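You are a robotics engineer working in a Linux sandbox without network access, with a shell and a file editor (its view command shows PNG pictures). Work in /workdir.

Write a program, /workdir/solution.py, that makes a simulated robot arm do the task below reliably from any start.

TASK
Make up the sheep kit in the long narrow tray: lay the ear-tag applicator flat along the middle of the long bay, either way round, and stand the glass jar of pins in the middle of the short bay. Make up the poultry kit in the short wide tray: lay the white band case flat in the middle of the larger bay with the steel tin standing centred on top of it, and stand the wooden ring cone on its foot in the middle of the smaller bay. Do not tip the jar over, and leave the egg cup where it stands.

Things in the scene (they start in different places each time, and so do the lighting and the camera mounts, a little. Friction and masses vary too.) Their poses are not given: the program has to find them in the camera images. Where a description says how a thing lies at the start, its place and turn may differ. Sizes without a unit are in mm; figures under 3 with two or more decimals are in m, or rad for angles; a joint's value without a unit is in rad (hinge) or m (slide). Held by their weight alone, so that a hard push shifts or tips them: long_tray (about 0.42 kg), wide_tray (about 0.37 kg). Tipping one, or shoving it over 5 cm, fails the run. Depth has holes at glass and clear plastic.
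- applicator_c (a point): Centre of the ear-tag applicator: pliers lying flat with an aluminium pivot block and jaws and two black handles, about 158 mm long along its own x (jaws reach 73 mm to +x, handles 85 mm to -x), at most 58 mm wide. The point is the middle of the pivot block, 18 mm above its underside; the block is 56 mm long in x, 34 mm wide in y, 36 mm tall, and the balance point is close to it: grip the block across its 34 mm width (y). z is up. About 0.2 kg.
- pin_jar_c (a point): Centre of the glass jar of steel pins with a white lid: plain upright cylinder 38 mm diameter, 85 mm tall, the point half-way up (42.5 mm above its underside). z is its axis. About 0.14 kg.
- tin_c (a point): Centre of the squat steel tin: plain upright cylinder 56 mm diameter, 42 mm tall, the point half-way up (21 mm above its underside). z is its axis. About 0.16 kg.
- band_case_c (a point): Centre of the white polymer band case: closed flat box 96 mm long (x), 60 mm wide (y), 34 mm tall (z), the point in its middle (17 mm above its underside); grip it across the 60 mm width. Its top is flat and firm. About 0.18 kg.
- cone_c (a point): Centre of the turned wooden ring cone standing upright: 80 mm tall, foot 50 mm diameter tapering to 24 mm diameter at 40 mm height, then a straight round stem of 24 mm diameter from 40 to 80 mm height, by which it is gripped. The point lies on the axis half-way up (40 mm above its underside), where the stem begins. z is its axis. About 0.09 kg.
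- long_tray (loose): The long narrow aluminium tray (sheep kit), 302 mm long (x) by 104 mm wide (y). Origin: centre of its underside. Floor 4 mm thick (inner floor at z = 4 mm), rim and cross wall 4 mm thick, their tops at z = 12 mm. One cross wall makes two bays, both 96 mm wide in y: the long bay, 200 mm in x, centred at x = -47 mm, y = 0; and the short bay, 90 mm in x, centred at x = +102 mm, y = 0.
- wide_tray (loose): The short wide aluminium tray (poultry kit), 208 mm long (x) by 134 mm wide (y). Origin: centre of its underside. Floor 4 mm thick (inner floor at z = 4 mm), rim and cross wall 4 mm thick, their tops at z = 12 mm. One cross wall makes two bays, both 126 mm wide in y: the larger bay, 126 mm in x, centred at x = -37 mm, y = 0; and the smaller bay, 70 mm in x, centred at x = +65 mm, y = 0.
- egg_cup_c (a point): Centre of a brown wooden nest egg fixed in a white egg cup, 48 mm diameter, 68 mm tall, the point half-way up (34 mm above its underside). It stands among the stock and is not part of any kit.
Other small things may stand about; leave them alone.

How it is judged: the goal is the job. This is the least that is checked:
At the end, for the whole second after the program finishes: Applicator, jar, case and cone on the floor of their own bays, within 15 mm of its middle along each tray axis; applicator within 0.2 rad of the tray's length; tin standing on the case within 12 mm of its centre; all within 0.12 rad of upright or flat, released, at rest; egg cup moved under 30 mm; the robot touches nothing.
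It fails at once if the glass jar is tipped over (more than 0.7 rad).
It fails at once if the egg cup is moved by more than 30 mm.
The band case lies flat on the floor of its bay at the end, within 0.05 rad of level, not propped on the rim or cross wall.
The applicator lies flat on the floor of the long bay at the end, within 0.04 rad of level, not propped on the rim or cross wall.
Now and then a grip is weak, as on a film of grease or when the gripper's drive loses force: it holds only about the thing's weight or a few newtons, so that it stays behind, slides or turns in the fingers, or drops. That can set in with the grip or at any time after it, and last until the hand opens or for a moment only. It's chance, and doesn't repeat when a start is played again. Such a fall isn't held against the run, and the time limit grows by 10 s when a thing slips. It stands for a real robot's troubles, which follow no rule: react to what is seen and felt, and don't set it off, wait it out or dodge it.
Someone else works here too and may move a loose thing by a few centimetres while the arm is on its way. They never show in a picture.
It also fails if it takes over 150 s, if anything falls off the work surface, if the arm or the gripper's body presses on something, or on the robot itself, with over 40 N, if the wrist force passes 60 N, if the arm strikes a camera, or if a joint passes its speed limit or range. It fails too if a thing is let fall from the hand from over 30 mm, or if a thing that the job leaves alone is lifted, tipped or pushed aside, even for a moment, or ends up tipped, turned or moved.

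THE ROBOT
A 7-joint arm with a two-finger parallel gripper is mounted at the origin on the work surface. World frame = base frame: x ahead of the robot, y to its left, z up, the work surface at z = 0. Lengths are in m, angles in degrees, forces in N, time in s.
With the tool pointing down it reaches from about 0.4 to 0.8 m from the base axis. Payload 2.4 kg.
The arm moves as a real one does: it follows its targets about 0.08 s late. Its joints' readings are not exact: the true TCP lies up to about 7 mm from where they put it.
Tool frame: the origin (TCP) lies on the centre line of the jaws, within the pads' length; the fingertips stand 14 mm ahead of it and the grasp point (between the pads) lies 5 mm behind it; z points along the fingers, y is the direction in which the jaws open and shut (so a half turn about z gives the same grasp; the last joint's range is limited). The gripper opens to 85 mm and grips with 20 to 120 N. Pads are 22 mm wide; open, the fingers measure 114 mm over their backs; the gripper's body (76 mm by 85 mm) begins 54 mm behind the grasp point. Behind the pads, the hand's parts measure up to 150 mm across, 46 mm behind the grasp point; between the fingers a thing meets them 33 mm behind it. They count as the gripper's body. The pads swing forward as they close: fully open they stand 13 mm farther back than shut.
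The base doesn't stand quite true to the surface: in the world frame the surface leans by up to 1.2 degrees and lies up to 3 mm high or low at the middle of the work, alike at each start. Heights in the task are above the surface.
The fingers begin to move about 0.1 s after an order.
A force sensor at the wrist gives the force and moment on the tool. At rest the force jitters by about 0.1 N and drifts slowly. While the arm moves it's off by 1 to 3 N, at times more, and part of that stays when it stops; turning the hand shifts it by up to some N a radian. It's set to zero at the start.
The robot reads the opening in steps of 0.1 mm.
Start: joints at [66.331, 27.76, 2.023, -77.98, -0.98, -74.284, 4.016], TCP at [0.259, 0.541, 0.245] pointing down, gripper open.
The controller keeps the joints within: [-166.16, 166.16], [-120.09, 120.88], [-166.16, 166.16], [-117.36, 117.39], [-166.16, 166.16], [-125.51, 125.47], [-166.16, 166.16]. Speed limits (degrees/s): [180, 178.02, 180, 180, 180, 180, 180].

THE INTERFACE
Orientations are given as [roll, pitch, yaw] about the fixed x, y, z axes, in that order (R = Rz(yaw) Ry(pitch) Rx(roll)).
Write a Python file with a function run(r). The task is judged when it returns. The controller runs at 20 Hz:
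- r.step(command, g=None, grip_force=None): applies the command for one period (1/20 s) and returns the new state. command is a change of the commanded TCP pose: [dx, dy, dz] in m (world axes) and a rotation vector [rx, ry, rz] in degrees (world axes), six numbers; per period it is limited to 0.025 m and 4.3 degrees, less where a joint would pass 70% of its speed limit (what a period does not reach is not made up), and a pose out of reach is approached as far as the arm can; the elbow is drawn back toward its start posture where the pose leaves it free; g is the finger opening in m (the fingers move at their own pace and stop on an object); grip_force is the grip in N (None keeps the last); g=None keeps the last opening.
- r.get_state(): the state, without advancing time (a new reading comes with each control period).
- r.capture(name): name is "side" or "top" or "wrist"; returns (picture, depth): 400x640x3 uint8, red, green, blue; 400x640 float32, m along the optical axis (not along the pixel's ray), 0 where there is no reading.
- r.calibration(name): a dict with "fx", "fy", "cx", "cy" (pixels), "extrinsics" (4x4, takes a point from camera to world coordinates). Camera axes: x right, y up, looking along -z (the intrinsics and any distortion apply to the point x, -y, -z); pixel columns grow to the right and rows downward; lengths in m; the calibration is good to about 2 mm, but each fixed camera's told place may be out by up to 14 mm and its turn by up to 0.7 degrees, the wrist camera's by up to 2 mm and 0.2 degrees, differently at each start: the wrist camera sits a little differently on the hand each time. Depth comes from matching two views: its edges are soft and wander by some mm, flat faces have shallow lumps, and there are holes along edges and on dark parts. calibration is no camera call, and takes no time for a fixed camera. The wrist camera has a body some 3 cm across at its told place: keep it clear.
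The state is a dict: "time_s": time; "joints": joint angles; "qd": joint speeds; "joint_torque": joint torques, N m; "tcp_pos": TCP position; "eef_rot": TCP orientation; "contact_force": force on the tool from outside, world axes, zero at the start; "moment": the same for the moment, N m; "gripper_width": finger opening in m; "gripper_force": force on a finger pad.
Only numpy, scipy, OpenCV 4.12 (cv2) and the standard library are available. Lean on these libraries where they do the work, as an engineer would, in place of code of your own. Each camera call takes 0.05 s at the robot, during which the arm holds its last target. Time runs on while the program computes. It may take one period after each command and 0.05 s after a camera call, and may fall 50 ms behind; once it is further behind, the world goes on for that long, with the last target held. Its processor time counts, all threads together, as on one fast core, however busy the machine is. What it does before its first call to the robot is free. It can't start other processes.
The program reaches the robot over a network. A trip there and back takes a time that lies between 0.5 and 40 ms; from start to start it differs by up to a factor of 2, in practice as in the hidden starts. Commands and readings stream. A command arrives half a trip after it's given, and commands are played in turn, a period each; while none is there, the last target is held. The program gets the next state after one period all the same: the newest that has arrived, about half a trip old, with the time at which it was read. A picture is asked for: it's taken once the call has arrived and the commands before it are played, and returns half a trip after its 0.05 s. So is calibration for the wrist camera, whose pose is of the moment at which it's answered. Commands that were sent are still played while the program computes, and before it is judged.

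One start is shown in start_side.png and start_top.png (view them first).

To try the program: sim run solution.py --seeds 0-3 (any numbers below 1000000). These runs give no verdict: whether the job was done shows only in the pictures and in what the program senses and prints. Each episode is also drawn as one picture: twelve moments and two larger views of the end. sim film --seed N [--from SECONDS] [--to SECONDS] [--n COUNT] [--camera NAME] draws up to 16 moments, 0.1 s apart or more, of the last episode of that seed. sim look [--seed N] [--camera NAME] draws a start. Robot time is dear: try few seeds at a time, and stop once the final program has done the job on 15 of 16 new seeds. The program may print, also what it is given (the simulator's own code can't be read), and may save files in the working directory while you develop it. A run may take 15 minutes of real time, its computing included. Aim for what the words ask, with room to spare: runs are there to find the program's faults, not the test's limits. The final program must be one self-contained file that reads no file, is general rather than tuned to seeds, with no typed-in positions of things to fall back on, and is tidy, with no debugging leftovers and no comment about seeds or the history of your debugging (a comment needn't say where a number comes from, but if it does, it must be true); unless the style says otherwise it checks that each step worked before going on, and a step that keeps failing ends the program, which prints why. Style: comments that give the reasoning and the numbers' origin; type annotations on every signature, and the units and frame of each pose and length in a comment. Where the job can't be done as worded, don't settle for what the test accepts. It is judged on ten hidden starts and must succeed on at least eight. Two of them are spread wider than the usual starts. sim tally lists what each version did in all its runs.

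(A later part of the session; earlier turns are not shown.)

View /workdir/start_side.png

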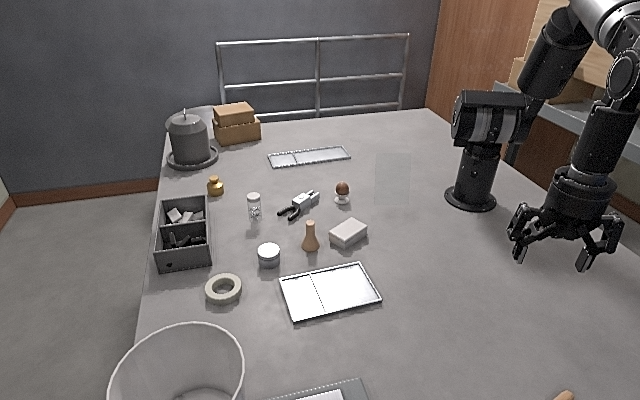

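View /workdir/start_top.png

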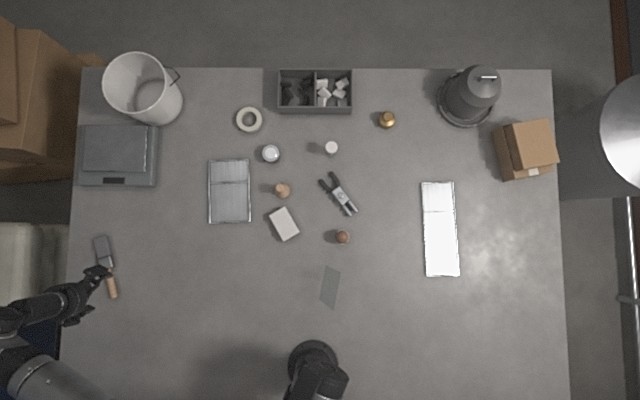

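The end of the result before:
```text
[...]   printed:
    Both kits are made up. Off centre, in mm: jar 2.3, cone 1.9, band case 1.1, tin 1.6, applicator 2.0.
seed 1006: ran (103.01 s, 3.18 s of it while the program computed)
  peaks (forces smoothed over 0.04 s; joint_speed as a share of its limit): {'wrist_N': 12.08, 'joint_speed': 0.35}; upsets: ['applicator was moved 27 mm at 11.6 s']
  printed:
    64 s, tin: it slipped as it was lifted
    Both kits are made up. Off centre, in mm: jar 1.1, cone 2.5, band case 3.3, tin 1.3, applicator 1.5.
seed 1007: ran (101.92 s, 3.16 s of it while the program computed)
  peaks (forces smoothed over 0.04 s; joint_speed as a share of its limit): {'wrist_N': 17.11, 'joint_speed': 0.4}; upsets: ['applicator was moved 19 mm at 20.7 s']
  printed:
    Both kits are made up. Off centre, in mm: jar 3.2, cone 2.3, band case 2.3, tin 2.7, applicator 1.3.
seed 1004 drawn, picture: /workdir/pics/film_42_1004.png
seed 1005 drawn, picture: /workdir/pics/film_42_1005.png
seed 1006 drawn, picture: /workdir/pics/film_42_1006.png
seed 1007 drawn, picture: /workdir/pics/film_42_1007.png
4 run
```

```bash
cd /workdir; sim film --seed 1004 --from 55.8 --to 57.6 --n 8 --camera wrist; cat > ends.py <<'E'
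import cv2,numpy as np,glob,sys
a=[]
for s in sys.argv[1:]:
    im=cv2.imread(sorted(glob.glob(f'pics/film_*_{s}.png'))[-1])[675:,600:][60:360,60:540].copy();cv2.putText(im,s,(5,20),0,.6,(0,255,255),2);a.append(im)
cv2.imwrite('m.png',np.vstack([np.hstack(a[i:i+4]) for i in range(0,len(a),4)]))
E
python3 ends.py $(seq 1000 1007); cp $(ls -t pics/part_*1004.png | head -1) m2.png
```

View /workdir/m2.png

View /workdir/m.png

```text
picture: /workdir/pics/part_1_1004.png
```

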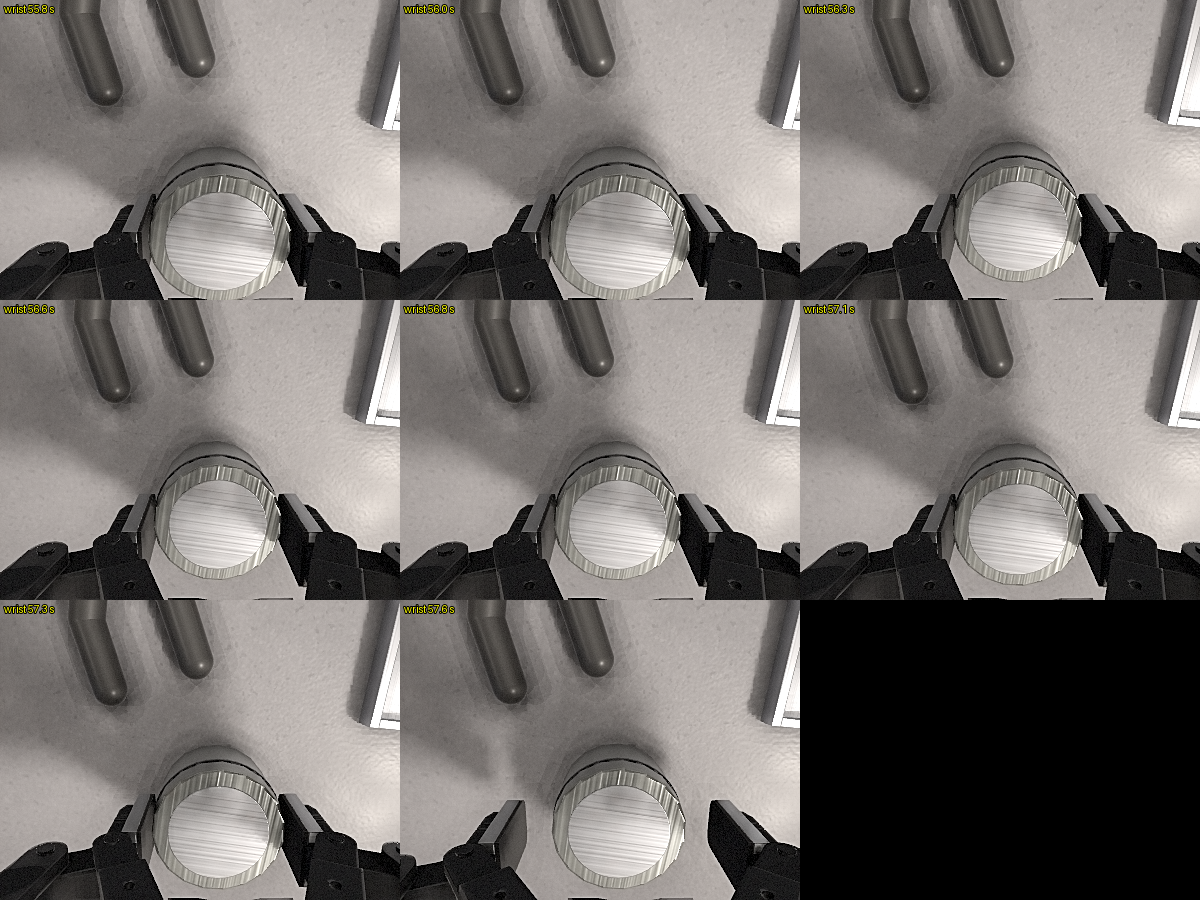

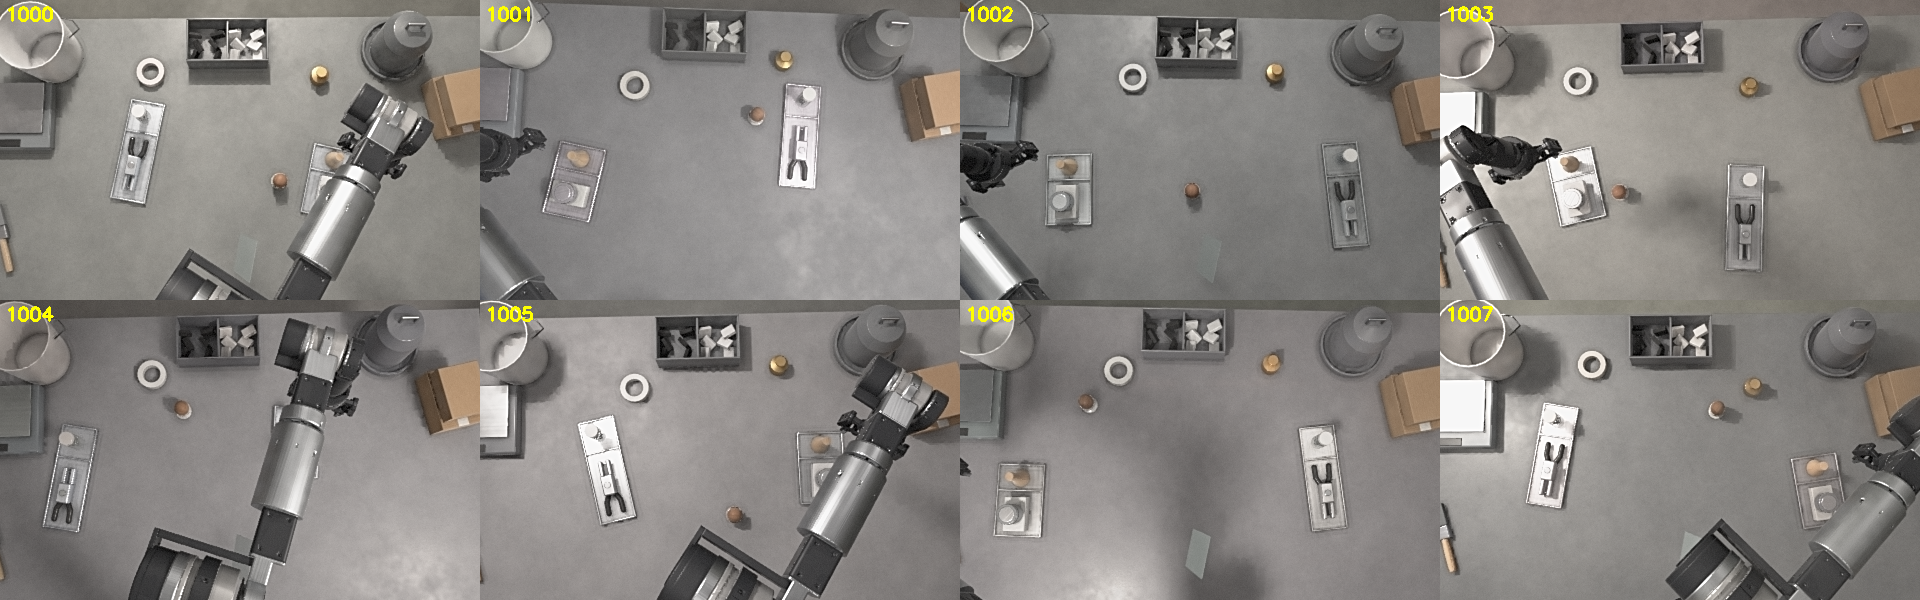

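```bash
cd /workdir; sim run solution.py --seeds 1008-1011 | grep -v drawn; sim run solution.py --seeds 1012-1015 | grep -v drawn; python3 ends.py $(seq 1008 1015); python3 -c "
import cv2,numpy as np,glob
a=[]
for s in range(1000,1016):
    im=cv2.resize(cv2.imread(sorted(glob.glob(f'pics/film_*_{s}.png'))[-1])[675:,:600],(400,300));cv2.putText(im,str(s),(5,40),0,.6,(0,255,255),2);a.append(im)
cv2.imwrite('m2.png',np.vstack([np.hstack(a[i:i+4]) for i in range(0,16,4)]))"
```

View /workdir/m.png

View /workdir/m2.png

```text
seed 1008: ran (92.65 s, 3.22 s of it while the program computed)
  peaks (forces smoothed over 0.04 s; joint_speed as a share of its limit): {'wrist_N': 17.46, 'joint_speed': 0.47}; upsets: ['applicator was moved 19 mm at 13.1 s']
  printed:
    Both kits are made up. Off centre, in mm: jar 2.6, cone 2.4, band case 0.9, tin 1.5, applicator 2.5.
seed 1009: ran (103.67 s, 3.5 s of it while the program computed)
  peaks (forces smoothed over 0.04 s; joint_speed as a share of its limit): {'wrist_N': 17.11, 'joint_speed': 0.4}; upsets: ['applicator was moved 32 mm at 31.2 s']
  printed:
    Both kits are made up. Off centre, in mm: jar 1.6, cone 3.6, band case 2.3, tin 1.9, applicator 2.7.
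seed 1010: ran (87.54 s, 3.12 s of it while the program computed)
  peaks (forces smoothed over 0.04 s; joint_speed as a share of its limit): {'wrist_N': 18.76, 'joint_speed': 0.34}
  printed:
    Both kits are made up. Off centre, in mm: jar 1.4, cone 1.6, band case 1.4, tin 1.5, applicator 3.0.
seed 1011: ran (115.87 s, 3.72 s of it while the program computed)
  peaks (forces smoothed over 0.04 s; joint_speed as a share of its limit): {'wrist_N': 21.67, 'joint_speed': 0.4}; upsets: ['applicator was moved 32 mm at 19.8 s']
  printed:
    35 s, cone: it slipped as it was lifted
    59 s, band case: the grip gave way
    Both kits are made up. Off centre, in mm: jar 4.3, cone 2.0, band case 1.5, tin 1.7, applicator 3.3.
4 run
seed 1012: ran (106.31 s, 3.56 s of it while the program computed)
  peaks (forces smoothed over 0.04 s; joint_speed as a share of its limit): {'wrist_N': 16.65, 'joint_speed': 0.4}
  printed:
    Both kits are made up. Off centre, in mm: jar 5.1, cone 2.9, band case 1.5, tin 4.0, applicator 4.9.
seed 1013: ran (89.23 s, 3.12 s of it while the program computed)
  peaks (forces smoothed over 0.04 s; joint_speed as a share of its limit): {'wrist_N': 12.03, 'joint_speed': 0.37}; upsets: ['applicator was moved 30 mm at 17.1 s']
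  printed:
    Both kits are made up. Off centre, in mm: jar 2.5, cone 2.8, band case 1.4, tin 2.0, applicator 3.0.
seed 1014: ran (91.51 s, 3.16 s of it while the program computed)
  peaks (forces smoothed over 0.04 s; joint_speed as a share of its limit): {'wrist_N': 9.7, 'joint_speed': 0.34}
  printed:
    Both kits are made up. Off centre, in mm: jar 1.8, cone 1.2, band case 1.9, tin 1.5, applicator 0.9.
seed 1015: ran (91.76 s, 2.99 s of it while the program computed)
  peaks (forces smoothed over 0.04 s; joint_speed as a share of its limit): {'wrist_N': 21.13, 'joint_speed': 0.44}; upsets: ['applicator was moved 29 mm at 10.5 s']
  printed:
    Both kits are made up. Off centre, in mm: jar 2.0, cone 2.6, band case 3.0, tin 0.8, applicator 1.6.
4 run
```

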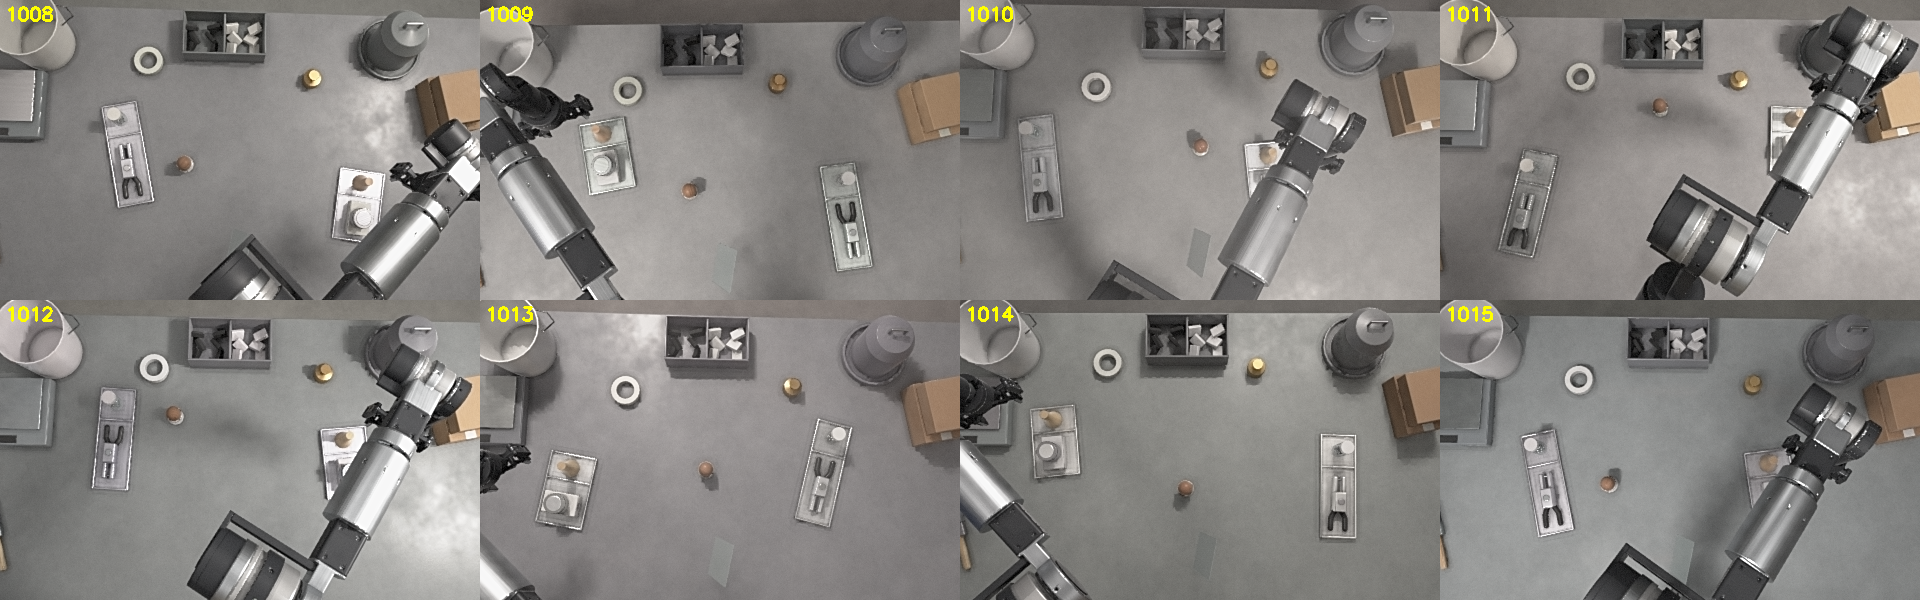

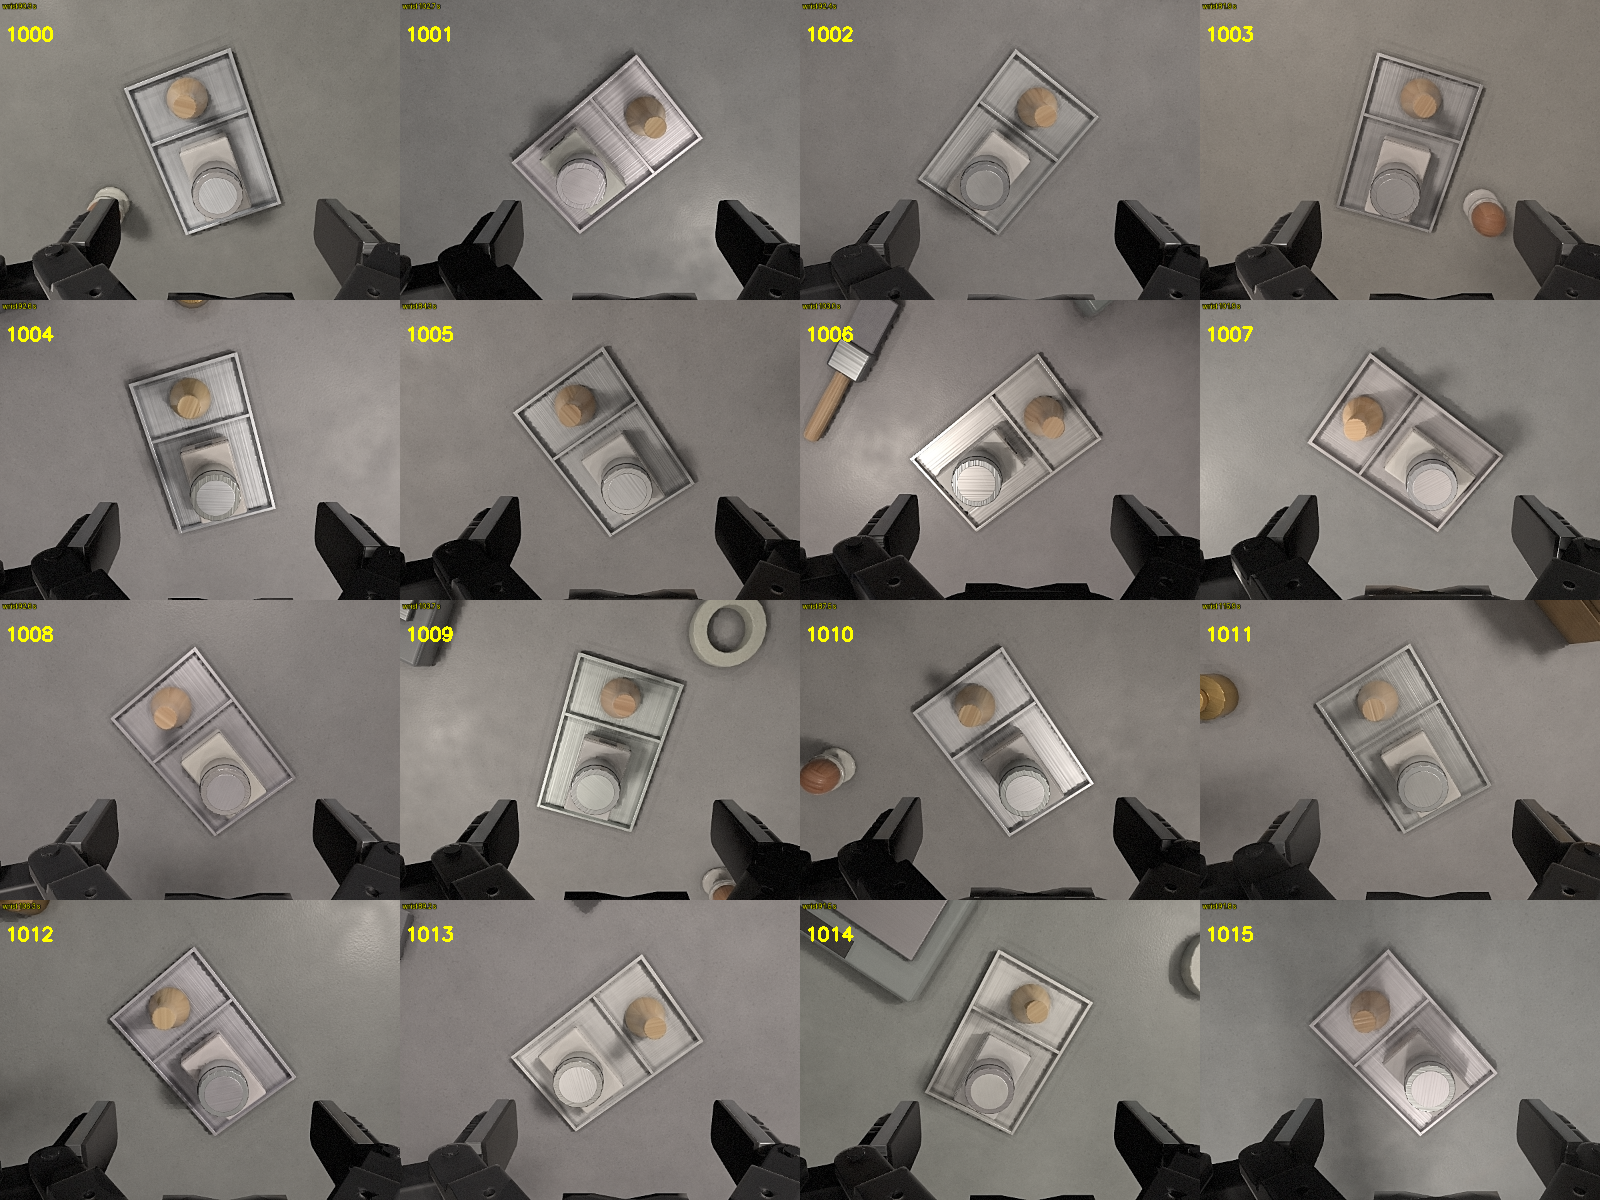

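```bash
cd /workdir; for s in $(seq 1000 1015); do sim film --seed $s --from 0 --to 200 --n 2 --camera top >/dev/null; done; python3 -c "
import cv2,numpy as np,glob,os
a=[]
for s in range(1000,1016):
    im=cv2.imread(max(glob.glob(f'pics/part_*_{s}.png'),key=os.path.getmtime))
    if s==1000: print(im.shape); cv2.imwrite('m2.png',im)
    w=im.shape[0]*4//3
    g=[cv2.cvtColor(im[:,k*w:(k+1)*w],cv2.COLOR_BGR2GRAY) for k in (0,1)]
    a.append(cv2.resize(np.dstack([g[1],g[1],g[0]]),(600,450))[60:360,60:540])
cv2.imwrite('m.png',np.vstack([np.hstack(a[i:i+4]) for i in range(0,16,4)]))"; sim tally | tail -30; grep -n -i "seed\|debug\|open(" solution.py
```

View /workdir/m.png

```text
(450, 1200, 3)
version 1, probe.py: 1 runs, on seeds 1; peak wrist force 0 N, highest fall 0 mm, largest shift of a thing to be left alone 0 mm
version 2, probe.py: 2 runs, on seeds 5-6; peak wrist force 2 N, highest fall 0 mm, largest shift of a thing to be left alone 0 mm
version 3, probe.py: 16 runs, on seeds 10-25; peak wrist force 0 N, highest fall 0 mm, largest shift of a thing to be left alone 0 mm
version 4, probe.py: 1 runs, on seeds 11; peak wrist force 15 N, highest fall 0 mm, largest shift of a thing to be left alone 0 mm
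version 5, dbg.py: 1 runs, on seeds 5; peak wrist force 22 N, highest fall 0 mm, largest shift of a thing to be left alone 0 mm
version 6, dbg.py: 4 runs, on seeds 15,17,19-20; peak wrist force 18 N, highest fall 0 mm, largest shift of a thing to be left alone 0 mm
version 7, dbg.py: 4 runs, on seeds 10,13,15,22; peak wrist force 24 N, highest fall 0 mm, largest shift of a thing to be left alone 0 mm
version 8, dbg.py: 4 runs, on seeds 6,16,23-24; peak wrist force 18 N, highest fall 0 mm, largest shift of a thing to be left alone 0 mm
version 9, dbg.py: 1 runs, on seeds 2; peak wrist force 18 N, highest fall 0 mm, largest shift of a thing to be left alone 0 mm
version 10, solution.py as it stands: 16 runs, on seeds 1000-1015; peak wrist force 25 N, highest fall 0 mm, largest shift of a thing to be left alone 0 mm
```

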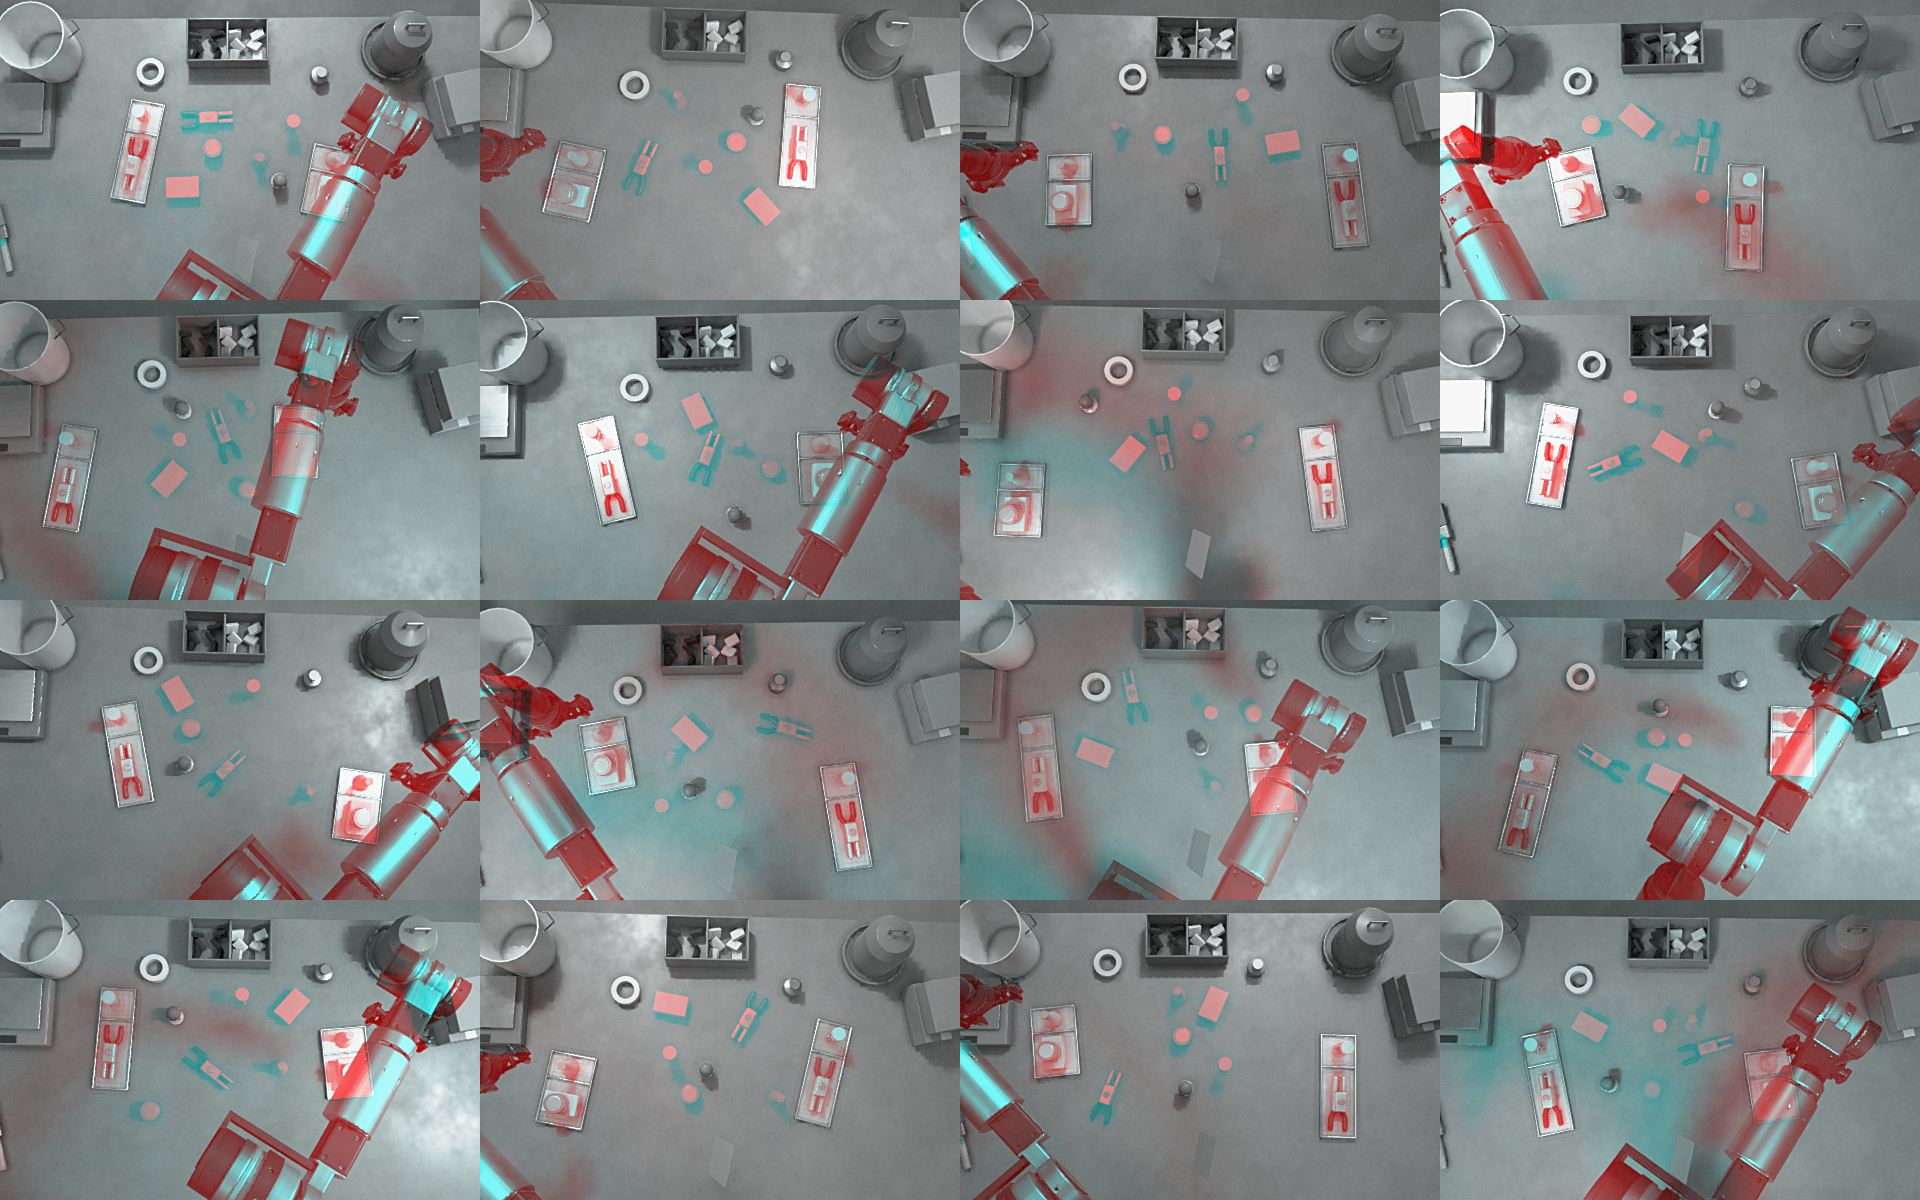

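```bash
cd /workdir; rm -rf d __pycache__ dbg.py dbg_tail.py inj.py p1.py part1.py part2.py pl.py probe.py rp.py t1.py t2.py v.py ends.py m*.png; ls; sim tally solution.py | tail -1
```

```text
pics
solution.py
start_side.png
start_top.png
version 10, solution.py as it stands: 16 runs, on seeds 1000-1015; peak wrist force 25 N, highest fall 0 mm, largest shift of a thing to be left alone 0 mm
```

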